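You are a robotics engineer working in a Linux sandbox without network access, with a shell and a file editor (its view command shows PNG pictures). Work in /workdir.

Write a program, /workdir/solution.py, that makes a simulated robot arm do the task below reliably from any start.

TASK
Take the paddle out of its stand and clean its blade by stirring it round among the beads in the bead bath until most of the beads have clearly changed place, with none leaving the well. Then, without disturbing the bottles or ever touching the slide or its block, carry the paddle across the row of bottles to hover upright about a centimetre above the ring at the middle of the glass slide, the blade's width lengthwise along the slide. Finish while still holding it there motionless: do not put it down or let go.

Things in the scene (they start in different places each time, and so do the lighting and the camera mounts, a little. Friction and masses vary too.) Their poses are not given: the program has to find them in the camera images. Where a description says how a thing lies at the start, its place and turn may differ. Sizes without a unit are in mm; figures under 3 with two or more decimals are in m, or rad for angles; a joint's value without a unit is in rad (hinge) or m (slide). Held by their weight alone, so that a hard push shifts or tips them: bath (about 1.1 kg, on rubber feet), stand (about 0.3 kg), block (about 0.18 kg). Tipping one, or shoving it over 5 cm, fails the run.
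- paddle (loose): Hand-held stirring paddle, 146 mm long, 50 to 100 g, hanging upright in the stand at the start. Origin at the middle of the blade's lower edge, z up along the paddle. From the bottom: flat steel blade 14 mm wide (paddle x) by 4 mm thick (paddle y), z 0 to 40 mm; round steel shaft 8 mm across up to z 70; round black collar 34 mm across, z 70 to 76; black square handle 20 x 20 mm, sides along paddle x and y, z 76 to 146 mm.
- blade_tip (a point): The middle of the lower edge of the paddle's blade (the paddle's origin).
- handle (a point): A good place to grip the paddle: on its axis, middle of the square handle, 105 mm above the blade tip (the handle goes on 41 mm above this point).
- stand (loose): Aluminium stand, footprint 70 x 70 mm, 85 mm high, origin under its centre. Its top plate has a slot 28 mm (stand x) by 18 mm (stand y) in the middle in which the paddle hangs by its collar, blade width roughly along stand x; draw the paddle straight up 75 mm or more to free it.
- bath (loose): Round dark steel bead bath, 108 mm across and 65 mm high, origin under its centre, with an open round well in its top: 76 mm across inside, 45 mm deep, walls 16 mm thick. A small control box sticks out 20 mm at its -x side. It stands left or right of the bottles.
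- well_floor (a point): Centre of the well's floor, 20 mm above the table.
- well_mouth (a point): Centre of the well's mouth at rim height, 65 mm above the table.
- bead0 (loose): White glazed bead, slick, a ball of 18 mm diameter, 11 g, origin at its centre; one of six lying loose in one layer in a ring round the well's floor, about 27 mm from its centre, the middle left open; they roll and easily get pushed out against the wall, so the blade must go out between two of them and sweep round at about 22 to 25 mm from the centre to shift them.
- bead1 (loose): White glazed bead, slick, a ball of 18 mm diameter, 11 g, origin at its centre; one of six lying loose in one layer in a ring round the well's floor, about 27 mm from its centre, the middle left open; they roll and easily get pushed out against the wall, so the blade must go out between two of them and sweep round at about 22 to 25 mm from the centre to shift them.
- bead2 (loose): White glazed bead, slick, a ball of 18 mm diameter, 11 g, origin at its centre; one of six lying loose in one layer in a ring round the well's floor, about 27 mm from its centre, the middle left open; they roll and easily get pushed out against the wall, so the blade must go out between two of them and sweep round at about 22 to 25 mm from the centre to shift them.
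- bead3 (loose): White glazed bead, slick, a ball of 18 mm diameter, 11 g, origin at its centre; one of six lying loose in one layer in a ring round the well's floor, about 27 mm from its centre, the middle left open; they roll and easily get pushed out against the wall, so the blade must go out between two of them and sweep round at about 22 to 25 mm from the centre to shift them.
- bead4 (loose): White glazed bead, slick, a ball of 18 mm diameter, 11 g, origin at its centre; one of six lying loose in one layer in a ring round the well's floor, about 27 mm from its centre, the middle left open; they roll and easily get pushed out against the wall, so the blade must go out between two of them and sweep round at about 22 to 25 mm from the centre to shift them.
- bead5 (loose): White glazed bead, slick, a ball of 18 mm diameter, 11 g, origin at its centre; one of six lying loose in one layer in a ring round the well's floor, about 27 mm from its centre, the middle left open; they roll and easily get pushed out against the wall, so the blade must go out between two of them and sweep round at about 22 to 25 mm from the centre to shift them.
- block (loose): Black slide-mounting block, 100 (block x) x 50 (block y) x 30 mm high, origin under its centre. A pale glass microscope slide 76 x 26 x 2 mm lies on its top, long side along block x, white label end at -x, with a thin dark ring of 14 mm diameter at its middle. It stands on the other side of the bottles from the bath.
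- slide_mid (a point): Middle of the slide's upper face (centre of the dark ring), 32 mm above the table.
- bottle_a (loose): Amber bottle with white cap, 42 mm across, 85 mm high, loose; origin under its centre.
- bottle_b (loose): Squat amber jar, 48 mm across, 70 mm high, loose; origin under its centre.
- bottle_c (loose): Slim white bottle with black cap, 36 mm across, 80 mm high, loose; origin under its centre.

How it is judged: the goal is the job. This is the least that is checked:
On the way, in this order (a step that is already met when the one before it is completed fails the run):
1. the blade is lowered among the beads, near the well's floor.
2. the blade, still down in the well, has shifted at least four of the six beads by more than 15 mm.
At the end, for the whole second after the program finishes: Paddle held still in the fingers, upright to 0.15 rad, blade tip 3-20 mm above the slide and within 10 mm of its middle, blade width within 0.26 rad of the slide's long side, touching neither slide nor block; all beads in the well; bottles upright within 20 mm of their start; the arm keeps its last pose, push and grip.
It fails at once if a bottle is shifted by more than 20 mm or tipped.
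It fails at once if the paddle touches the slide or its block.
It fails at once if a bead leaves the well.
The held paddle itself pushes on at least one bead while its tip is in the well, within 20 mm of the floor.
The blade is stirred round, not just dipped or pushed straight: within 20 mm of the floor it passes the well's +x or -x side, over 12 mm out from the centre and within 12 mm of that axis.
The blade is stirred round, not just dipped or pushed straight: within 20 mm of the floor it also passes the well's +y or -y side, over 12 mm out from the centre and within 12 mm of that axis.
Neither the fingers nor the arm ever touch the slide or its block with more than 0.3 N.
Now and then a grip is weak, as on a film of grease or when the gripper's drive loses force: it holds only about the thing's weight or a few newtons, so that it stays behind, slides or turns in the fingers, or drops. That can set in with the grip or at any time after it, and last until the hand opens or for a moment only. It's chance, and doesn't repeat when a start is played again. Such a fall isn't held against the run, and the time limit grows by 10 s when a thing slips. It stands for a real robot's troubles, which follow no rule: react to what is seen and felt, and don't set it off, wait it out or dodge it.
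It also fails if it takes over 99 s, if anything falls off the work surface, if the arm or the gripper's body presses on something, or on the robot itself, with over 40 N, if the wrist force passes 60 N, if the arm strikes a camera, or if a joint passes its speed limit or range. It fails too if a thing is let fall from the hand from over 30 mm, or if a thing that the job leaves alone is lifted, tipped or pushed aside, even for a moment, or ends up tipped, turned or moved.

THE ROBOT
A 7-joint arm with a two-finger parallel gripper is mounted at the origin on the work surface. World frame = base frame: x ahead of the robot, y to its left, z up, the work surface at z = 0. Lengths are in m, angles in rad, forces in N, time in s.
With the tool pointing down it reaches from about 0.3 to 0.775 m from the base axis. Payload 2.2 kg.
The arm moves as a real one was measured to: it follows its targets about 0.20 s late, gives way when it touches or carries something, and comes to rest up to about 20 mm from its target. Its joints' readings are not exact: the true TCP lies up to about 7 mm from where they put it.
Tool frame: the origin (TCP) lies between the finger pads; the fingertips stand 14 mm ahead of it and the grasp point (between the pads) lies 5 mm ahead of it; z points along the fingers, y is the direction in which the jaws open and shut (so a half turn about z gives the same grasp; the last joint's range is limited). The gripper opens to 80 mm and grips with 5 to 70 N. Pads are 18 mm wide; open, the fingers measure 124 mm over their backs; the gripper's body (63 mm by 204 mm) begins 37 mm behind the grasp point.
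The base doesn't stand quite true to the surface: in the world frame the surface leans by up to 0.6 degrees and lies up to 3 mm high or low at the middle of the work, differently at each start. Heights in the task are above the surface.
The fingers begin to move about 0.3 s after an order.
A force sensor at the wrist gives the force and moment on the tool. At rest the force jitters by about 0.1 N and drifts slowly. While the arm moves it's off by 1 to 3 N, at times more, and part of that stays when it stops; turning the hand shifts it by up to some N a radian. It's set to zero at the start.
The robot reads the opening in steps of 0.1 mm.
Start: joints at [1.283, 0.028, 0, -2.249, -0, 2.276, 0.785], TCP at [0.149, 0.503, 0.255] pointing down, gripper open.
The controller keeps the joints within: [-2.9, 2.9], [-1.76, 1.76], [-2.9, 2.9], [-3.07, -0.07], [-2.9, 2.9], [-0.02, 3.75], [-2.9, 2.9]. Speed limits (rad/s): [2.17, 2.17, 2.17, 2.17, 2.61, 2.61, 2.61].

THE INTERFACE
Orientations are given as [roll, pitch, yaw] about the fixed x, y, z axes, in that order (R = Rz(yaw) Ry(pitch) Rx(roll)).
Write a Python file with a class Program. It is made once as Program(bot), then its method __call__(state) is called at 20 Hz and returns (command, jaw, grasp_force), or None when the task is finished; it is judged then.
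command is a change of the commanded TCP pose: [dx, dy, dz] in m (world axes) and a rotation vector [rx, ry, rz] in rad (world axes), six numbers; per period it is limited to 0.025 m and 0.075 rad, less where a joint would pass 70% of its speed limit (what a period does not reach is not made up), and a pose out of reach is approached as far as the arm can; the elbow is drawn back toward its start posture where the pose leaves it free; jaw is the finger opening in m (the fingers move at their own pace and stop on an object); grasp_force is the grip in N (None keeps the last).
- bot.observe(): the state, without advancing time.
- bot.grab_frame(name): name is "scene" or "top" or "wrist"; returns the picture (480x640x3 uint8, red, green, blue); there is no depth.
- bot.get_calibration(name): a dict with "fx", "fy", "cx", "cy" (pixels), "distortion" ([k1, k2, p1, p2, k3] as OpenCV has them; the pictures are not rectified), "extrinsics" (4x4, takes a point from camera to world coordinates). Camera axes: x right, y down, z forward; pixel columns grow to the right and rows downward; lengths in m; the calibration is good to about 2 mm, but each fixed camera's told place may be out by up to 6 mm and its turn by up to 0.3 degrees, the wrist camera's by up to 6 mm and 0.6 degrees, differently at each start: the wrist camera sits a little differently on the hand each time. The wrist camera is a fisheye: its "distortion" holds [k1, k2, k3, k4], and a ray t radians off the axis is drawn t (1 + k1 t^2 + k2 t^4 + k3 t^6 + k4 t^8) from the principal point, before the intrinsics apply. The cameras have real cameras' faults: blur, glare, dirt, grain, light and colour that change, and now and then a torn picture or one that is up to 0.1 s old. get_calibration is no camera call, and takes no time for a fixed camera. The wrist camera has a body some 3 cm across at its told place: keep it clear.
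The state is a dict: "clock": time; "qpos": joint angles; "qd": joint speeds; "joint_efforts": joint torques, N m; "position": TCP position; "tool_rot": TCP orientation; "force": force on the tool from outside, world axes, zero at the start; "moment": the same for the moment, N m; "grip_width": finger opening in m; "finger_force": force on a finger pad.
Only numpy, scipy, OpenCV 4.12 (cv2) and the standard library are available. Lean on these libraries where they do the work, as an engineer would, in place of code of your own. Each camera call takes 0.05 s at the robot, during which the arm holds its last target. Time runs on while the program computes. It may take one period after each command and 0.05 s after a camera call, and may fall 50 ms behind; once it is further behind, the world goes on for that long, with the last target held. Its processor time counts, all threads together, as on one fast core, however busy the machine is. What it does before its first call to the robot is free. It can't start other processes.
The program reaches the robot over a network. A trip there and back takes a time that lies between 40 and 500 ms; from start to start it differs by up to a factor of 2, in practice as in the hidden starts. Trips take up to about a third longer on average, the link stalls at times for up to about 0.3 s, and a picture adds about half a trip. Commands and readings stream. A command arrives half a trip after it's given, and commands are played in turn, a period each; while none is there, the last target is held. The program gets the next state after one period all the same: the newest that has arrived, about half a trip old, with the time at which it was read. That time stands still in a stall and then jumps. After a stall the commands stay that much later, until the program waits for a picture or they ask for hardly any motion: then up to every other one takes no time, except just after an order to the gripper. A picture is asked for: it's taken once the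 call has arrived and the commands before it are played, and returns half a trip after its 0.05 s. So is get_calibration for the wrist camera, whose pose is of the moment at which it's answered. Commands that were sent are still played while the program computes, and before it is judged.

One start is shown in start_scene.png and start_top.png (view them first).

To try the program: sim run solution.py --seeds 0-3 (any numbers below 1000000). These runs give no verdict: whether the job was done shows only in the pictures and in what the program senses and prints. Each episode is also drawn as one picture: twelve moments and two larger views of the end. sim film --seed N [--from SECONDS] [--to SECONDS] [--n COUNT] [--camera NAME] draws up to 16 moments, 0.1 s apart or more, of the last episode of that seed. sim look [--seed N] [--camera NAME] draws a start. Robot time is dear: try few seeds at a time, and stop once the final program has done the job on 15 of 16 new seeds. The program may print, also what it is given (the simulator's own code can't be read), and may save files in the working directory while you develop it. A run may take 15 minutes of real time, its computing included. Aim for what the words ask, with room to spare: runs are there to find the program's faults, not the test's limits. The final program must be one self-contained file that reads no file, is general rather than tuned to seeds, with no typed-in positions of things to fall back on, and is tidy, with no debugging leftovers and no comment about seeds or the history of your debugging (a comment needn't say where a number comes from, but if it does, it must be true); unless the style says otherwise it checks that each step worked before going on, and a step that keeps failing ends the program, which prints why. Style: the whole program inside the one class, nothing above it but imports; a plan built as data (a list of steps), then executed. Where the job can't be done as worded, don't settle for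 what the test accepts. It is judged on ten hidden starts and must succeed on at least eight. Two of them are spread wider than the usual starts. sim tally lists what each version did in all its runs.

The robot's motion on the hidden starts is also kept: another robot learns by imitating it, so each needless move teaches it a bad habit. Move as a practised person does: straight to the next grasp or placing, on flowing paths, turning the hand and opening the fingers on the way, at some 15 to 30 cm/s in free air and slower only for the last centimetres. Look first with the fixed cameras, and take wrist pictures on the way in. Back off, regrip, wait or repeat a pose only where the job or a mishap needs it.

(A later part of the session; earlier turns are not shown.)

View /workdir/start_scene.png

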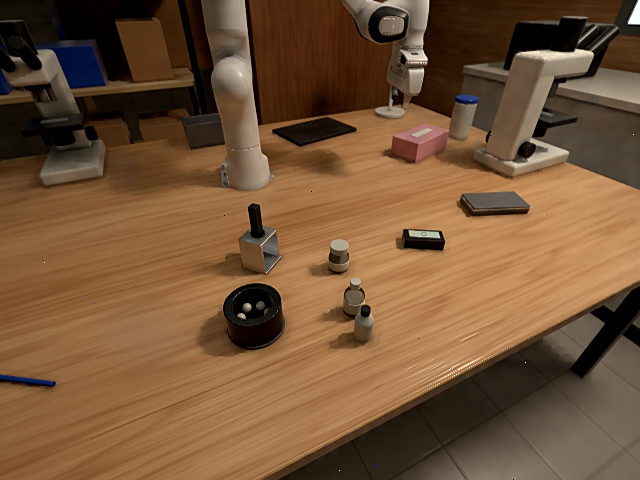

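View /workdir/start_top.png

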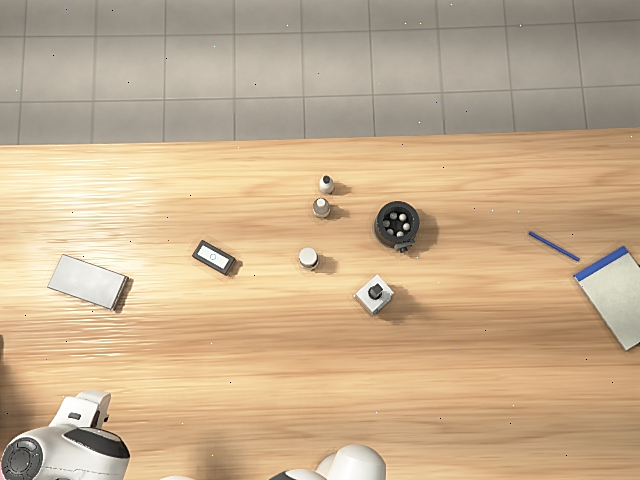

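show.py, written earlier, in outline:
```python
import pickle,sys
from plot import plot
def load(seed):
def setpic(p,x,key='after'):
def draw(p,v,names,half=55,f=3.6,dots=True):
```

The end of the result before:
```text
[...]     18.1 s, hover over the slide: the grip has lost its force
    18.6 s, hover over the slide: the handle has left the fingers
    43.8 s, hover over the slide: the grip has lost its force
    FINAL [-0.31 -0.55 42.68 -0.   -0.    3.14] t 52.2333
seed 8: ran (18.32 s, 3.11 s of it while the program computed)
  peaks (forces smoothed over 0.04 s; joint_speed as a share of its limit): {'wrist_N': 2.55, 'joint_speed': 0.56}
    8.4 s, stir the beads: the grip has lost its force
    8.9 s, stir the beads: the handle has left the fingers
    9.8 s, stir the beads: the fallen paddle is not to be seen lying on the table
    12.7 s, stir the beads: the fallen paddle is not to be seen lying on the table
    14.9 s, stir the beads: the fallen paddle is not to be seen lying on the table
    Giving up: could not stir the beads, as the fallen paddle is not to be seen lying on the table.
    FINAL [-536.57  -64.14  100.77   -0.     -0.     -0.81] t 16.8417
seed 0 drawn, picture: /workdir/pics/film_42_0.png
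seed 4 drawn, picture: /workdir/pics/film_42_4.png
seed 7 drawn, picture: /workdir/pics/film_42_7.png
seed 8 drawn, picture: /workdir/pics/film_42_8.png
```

```bash
cd /workdir; awk '/^seed 7: ran/,/^seed 8: ran/' last.log | cut -c1-170; awk '/^seed 0: ran/,/^seed 4: ran/' last.log | cut -c1-170; python3 show.py 7; sim film --seed 7 --from 17 --to 44 --n 16
```

View /workdir/pics/film_42_8.png

View /workdir/pics/a.png

View /workdir/pics/b.png

```text
seed 7: ran (54.2 s, 1.6 s of it while the program computed)
  peaks (forces smoothed over 0.04 s; joint_speed as a share of its limit): {'wrist_N': 3.89, 'joint_speed': 0.51}
  printed:
       adopt [0.72] True 
       adopt [0.72 0.5  0.52 0.71] True 
       adopt [0.55] True 
      4.2 2 wrist tool q=0.69 [ 0.2  1.4  0.7 -1.4 -0.1  0.6] [ 67.4   9.4 -77.6]
      4.3 2 wrist stand q=0.62 [  1.8  10.9  -5.  -11.5   6.7  11.9] 
      4.3 2 wrist paddle q=0.54 [ 1.   1.2  0.7 -5.9 -3.8  6.4] [  1.7  11.6 177.2]
      8.6 3 wrist bath q=0.48 [ 0.2  5.  -1.4 -2.1  0.4  3.1] 
      8.9 4 scene bath q=0.55 [ 0.1  0.   0.  -0.5 -0.1  0. ] 
       adopt [0.61 0.56] True [ 0.4 -0.4 -0.4 -2.5 -6.9 -7. ]
       beads [ 23.  78. 133. 198. 328.] gap 1.13
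      16.8 5 wrist bath q=0.49 [-2.6 -0.6 -0.5  0.1 -0.6 -0.5] 
       beads [143. 193. 333.] gap 2.97
    18.1 s, hover over the slide: the grip has lost its force
    18.6 s, hover over the slide: the handle has left the fingers
       adopt [0.24 0.43 0.08 0.21 0.16 0.13 0.12 0.1  0.14 0.15 0.24 0.44 0.26 0.44 0.1  0.11 0.14 0.11 0.12 0.11 0.1  0.17 0.1  0.21 0.17 0.24 0.19 0.15 0.16 0.18] True 
       adopt [0.39 0.37] True [  3.3   1.3  -0.9 -12.1  13.2 -28.6]
      35.6 11 wrist stand q=0.70 [ 2.5  5.9  2.5 -6.1 -1.   4.8] 
      35.8 12 scene stand q=0.67 [-0.1  0.   0.  -0.8 -1.3 -0.1] 
       adopt [0.75 0.71] True [ 1.8 -2.9  0.8 25.2 26.3 -3.6]
      41.9 13 wrist tool q=0.49 [ 0.5  0.3 -0.2 -0.7 -0.8  1.2] [ 66.1   9.  -76.2]
      41.9 13 wrist stand q=0.56 [ 0.8 -0.2 -0.5  0.9  0.9  0.9] 
      41.9 13 wrist paddle q=0.59 [ 1.  -0.3  0.  -6.9 -3.5 10.6] [  5.5   1.5 179.2]
    43.8 s, hover over the slide: the grip has lost its force
      46.5 14 wrist tool q=0.53 [ 0.3  0.2 -0.2 -0.6 -0.6  1. ] [ 66.4   9.3 -76.3]
      46.5 14 wrist stand q=0.54 [ 0.3 -0.3 -0.5  0.4  0.7  1.5] 
      46.5 14 wrist paddle q=0.56 [-0.5 -0.1  0.1 -2.5 -3.6  4.1] [ -1.3  -2.2 186.4]
      50.6 15 wrist block q=0.62 [ 1.5  0.5 -1.6 -2.1  2.   3. ] 
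      50.9 16 scene block q=0.77 [-0.1  0.1  0.1  0.4  0.1 -0. ] 
       adopt [0.61 0.57] True [ 0.7  0.1  0.  -4.1  1.3  5.1]
      52.5 17 wrist block q=0.64 [ 0.5 -0.  -1.  -1.1  0.6 -0.1] 
      52.7 18 scene block q=0.75 [-0.   0.   0.1  0.2  0.1 -0.2] 
       adopt [0.58 0.56] True [ 0.   0.1  0.  -1.  -0.1 -0.9]
    data/r_1799220866887344.pkl
    FINAL [-0.31 -0.55 42.68 -0.   -0.    3.14] t 52.2333
seed 8: ran (18.32 s, 3.11 s of it while the program computed)
seed 0: ran (42.67 s, 0.75 s of it while the program computed)
  peaks (forces smoothed over 0.04 s; joint_speed as a share of its limit): {'wrist_N': 7.63, 'joint_speed': 0.5}
  printed:
       adopt [0.64] True 
       adopt [0.66 0.68 0.52 0.46] True 
       adopt [0.59] True 
      4.5 2 wrist tool q=0.69 [ 3.5 -2.3  1.  -1.7  1.   3.2] [ 70.6   5.6 -77.3]
      4.6 2 wrist stand q=0.59 [-2.3  5.7 -3.1 -7.7  1.5  9.4] 
      4.6 2 wrist paddle q=0.57 [ 0.5  0.7  0.2  0.2 -2.3 57. ] [ -1.9   5.7 178.6]
      9.4 3 wrist bath q=0.46 [-0.7  2.1 -1.3 -2.1 -1.8 -0.8] 
      9.8 4 scene bath q=0.49 [ 0.   0.  -0.1  0.4 -0.3  0.2] 
       adopt [0.53 0.52] True [-0.1 -0.2 -0.3  0.3 -0.2  4.6]
       beads [ 43. 118. 183. 233. 298. 353.] gap 1.31
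    13.0 s, stir the beads: the grip has lost its force
      16.4 5 wrist stand q=0.56 [-1.7  0.3 -0.  -0.5 -1.3  3.1] 
      16.8 6 scene stand q=0.58 [ 0.1 -0.1  0.1  0.8  0.3 -1.2] 
       adopt [0.14 0.5 ] True [ -28.8   -3.3    5.5   -1.8 -285.1   -2.7]
      21.4 7 wrist tool q=0.67 [ 0.1  0.1 -0.1 -0.8 -0.2  1.2] [ 70.3   5.5 -77.8]
      21.4 7 wrist stand q=0.59 [-0.5 -0.5 -0.4  0.1  0.7  1.3] 
      21.4 7 wrist paddle q=0.50 [-0.3  3.   0.1  0.8 -3.  23.9] [ -3.7   2.6 181.8]
      26.3 8 wrist bath q=0.52 [-0.1  0.6 -0.1 -0.1 -0.3 -0.3] 
      26.6 9 scene bath q=0.58 [ 0.   0.  -0.1 -0.1 -0.4  0.2] 
       adopt [0.54 0.54] True [ 1.   0.2  0.4 -2.9  2.7  5.1]
       beads [ 19.  49. 139. 339.] gap 1.83
      34.7 10 wrist bath q=0.43 [ 0.6 -0.8  0.1  1.7 -0.  -0.4] 
       beads [140. 180. 210. 340.] gap 2.79
      38.6 11 wrist block q=0.60 [ 2.9  4.1  1.9 -5.8  1.3  6.7] 
      39.0 12 scene block q=0.60 [-0.  -0.1  0.1 -0.4 -0.1 -0.7] 
       adopt [0.64 0.61] True [ 0.1  0.4 -0.1 -2.7  1.   2.8]
      40.8 13 wrist block q=0.55 [-0.3 -0.1  0.4 -0.5  0.1  0.4] 
      41.2 14 scene block q=0.55 [-0.  -0.1  0.1 -0.4 -0.1 -0.5] 
       adopt [0.59 0.58] True [-0.2 -0.   0.1 -0.  -2.  -0.8]
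    data/r_1799220845587731.pkl
    FINAL [ 0.05  2.02 41.72 -0.01 -0.01  3.14] t 40.3833
seed 4: ran (39.21 s, 0.71 s of it while the program computed)
lag 0.3799999999999999
picture: /workdir/pics/part_2_7.png
```

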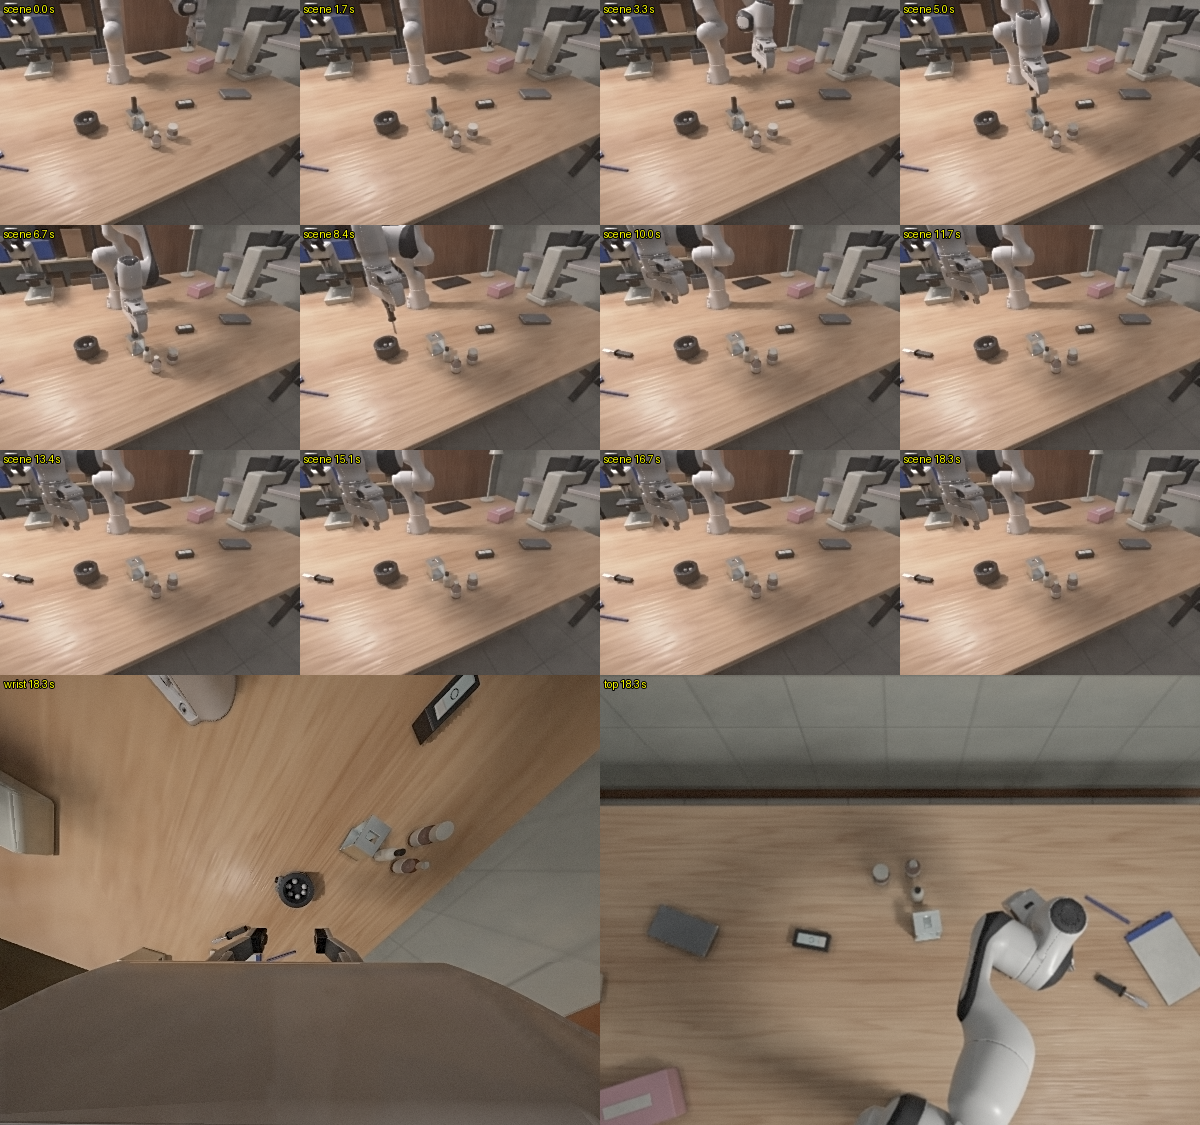

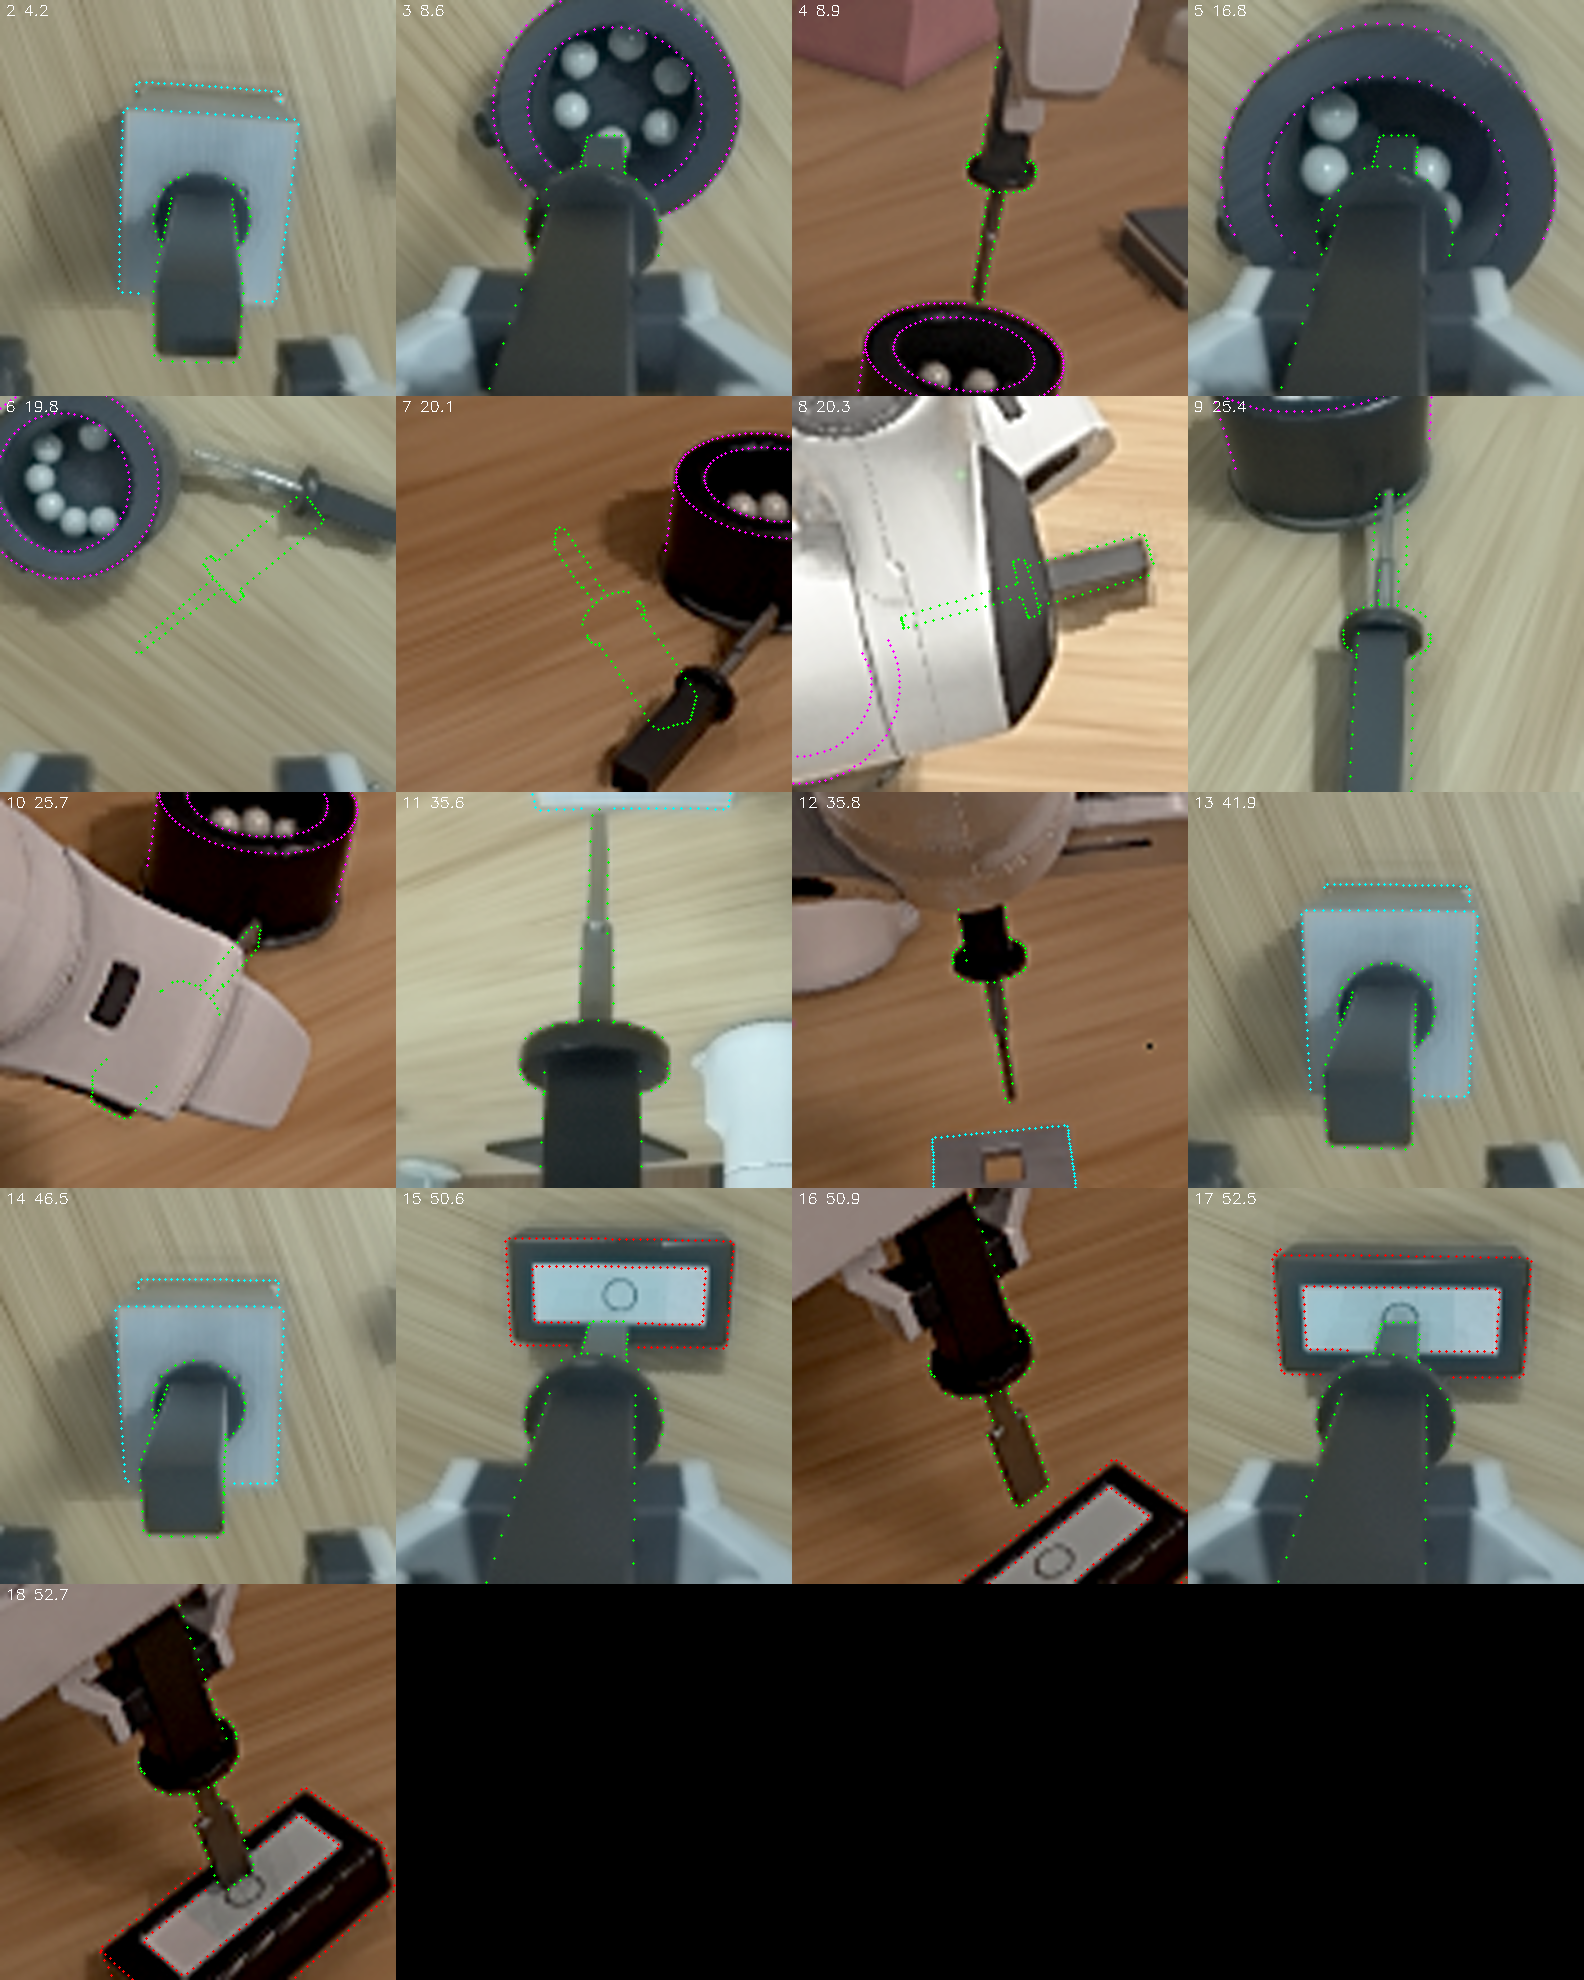

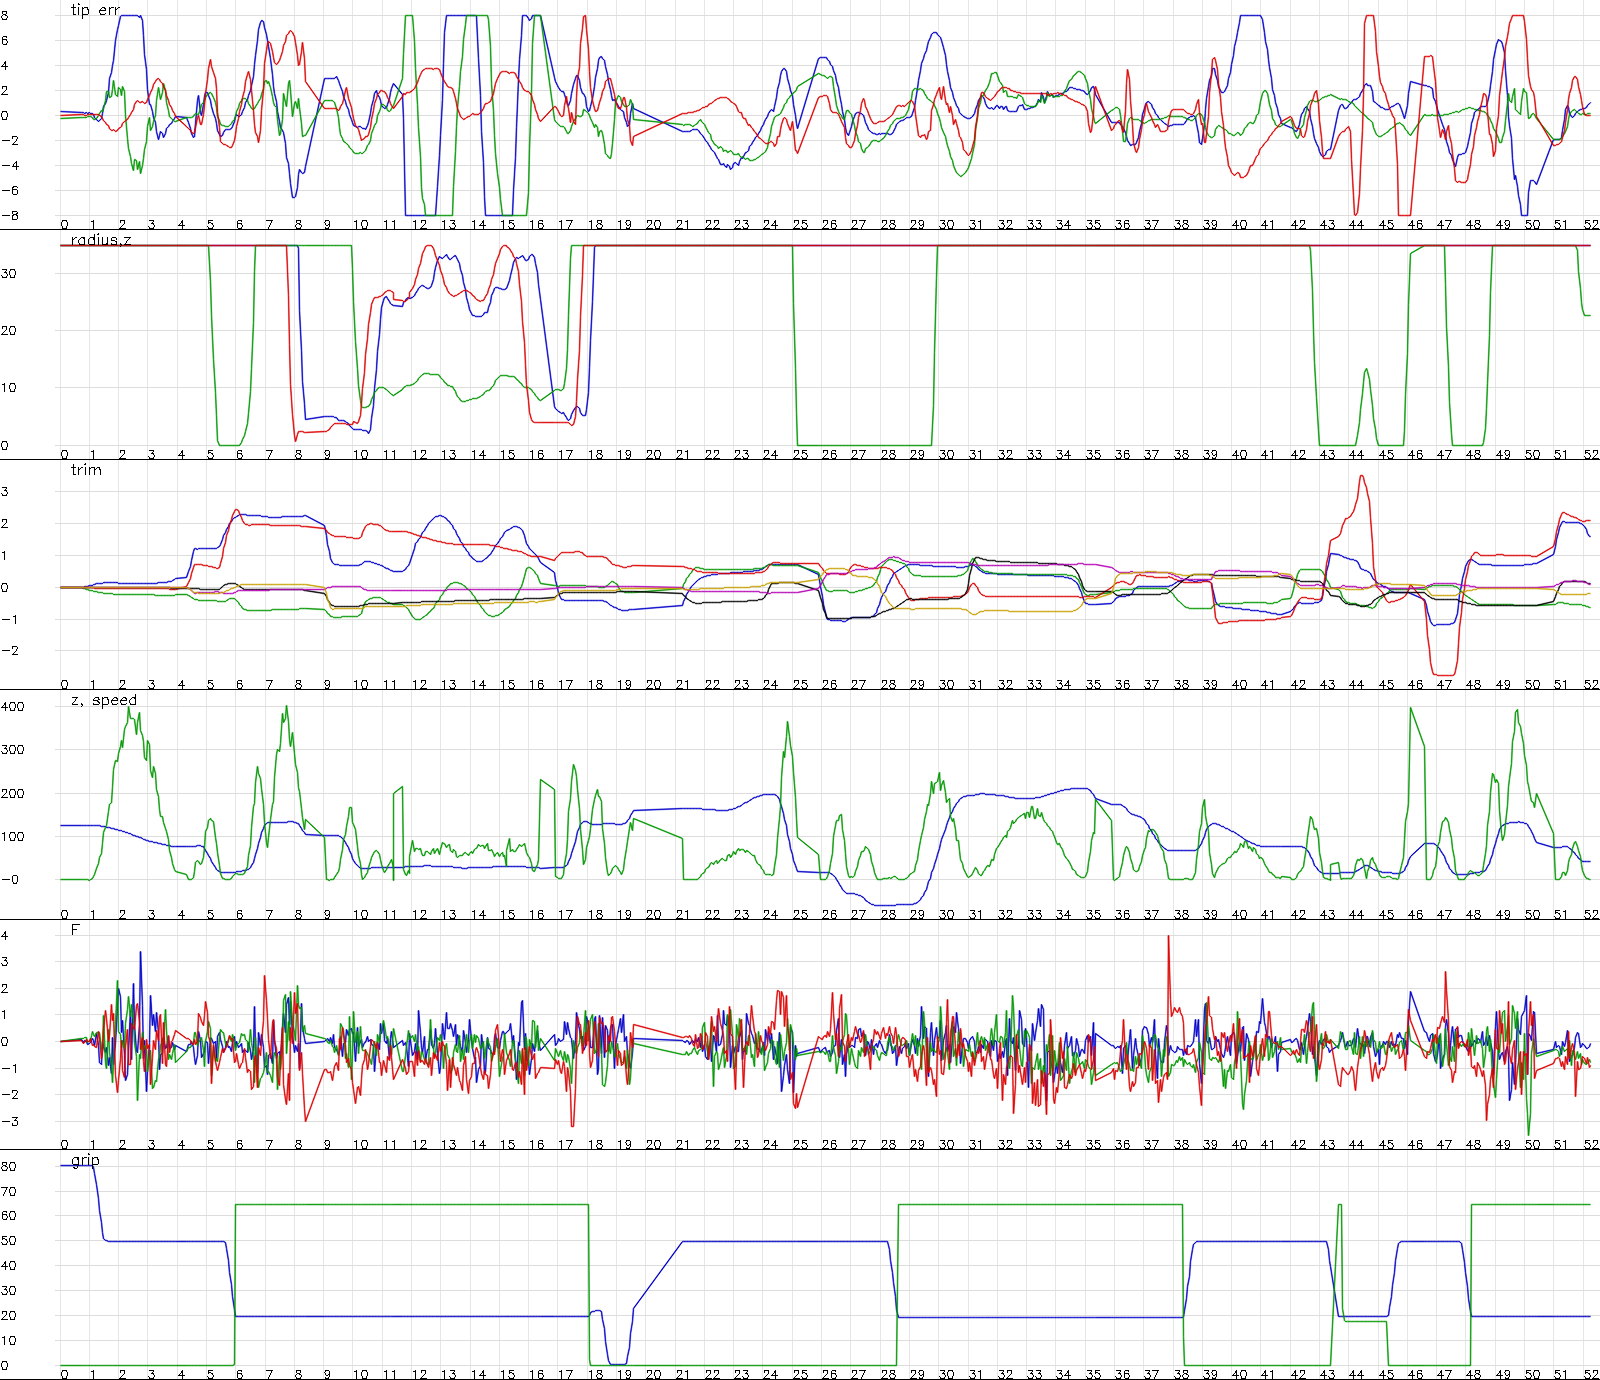

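```bash
cd /workdir; cat > t5.py <<'E'
from show import *
for s in sys.argv[1].split(','):
    L,p=load(s);P=L['pics'];line=''
    for k,place in((3,'bath'),(6,'block'),(8,'block')):
      for dz in (0,6):
        setpic(p,P[k],'map');true=p.map.pose['paddle'].copy();p.map.pose['paddle']=true@p.pose((0,0,dz/1000))
        w,sc=[SimpleNamespace(camera=x['cam'],image=x['im']) for x in P[k:k+2]]
        p.locate(place,w,.3);p.joints=P[k+1]['st']['qpos'];p.locate(place,sc);m=p.map;o=[]
        for loose in(0,1):
            p.map=copy.deepcopy(m)
            if loose:p.let_slip(0)
            q=.6*p.locate('paddle',sc,.3)+.4*p.locate('paddle',w,.25);d=p.change(m.pose['paddle'],p.map.pose['paddle'])[:3]*1000;o.append((q,d))
        line+=' %s%+.2f x%+4.1f z%+4.1f'%('|' if dz==0 else '/',o[1][0]-o[0][0],o[1][1][0],o[1][1][2])
    print('%3s'%s,line)
E
export OMP_NUM_THREADS=1 OPENBLAS_NUM_THREADS=1; python3 t5.py 2,5,6,9,10,11,12,13,14,15
```

```text
  2  |-0.01 x+1.6 z-1.4 /+0.02 x+1.4 z+4.7 |+0.01 x-2.4 z-0.1 /+0.11 x-2.4 z+5.9 |+0.01 x-1.1 z+0.2 /+0.15 x-1.1 z+6.2
  5  |-0.03 x-1.0 z-0.9 /+0.02 x-1.0 z+5.1 |-0.00 x+0.7 z-1.4 /+0.08 x+0.8 z+4.4 |+0.00 x+0.5 z-1.1 /+0.10 x+0.7 z+4.7
  6  |-0.02 x-0.9 z-0.5 /+0.01 x-1.0 z+5.5 |-0.00 x-1.7 z+0.3 /+0.08 x-1.7 z+6.2 |-0.01 x-0.7 z+0.4 /+0.14 x-0.6 z+6.2
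  9  |-0.07 x+0.3 z-1.4 /-0.00 x+0.1 z+4.2 |-0.00 x-0.3 z+0.5 /+0.10 x-0.2 z+6.3 |+0.01 x-0.2 z+0.7 /+0.17 x-0.2 z+6.6
 10  |+0.01 x+1.3 z-0.7 /+0.02 x+1.4 z+5.1 |-0.01 x-0.9 z-0.8 /+0.04 x-0.8 z+5.1 |+0.05 x-2.2 z-0.3 /+0.14 x-2.2 z+5.6
 11  |+0.01 x+0.6 z+0.1 /+0.03 x+0.6 z+6.0 |+0.00 x+0.4 z-0.1 /+0.08 x+0.4 z+5.8 |+0.02 x+0.0 z+0.2 /+0.18 x+0.1 z+6.2
 12  |-0.01 x+2.4 z-0.9 /+0.07 x+4.8 z+5.1 |-0.01 x+0.4 z-0.3 /+0.07 x+0.6 z+5.6 |-0.00 x+0.4 z-0.6 /+0.10 x+0.5 z+5.3
 13  |+0.00 x-0.8 z-1.1 /+0.04 x-0.8 z+4.9 |-0.02 x+0.2 z-0.0 /+0.06 x+0.2 z+5.9 |-0.01 x+0.1 z-0.5 /+0.11 x+0.1 z+5.3
 14  |-0.04 x+2.6 z-1.2 /+0.03 x+1.2 z+4.9 |+0.01 x+2.2 z-0.5 /+0.13 x+1.9 z+5.7 |+0.01 x+0.3 z+0.2 /+0.16 x+0.2 z+6.4
 15  |+0.01 x+3.0 z-0.6 /+0.02 x+2.9 z+5.3 |+0.01 x-2.6 z+0.0 /+0.07 x-2.5 z+5.9 |+0.02 x-0.8 z+0.6 /+0.19 x-0.7 z+6.4
```

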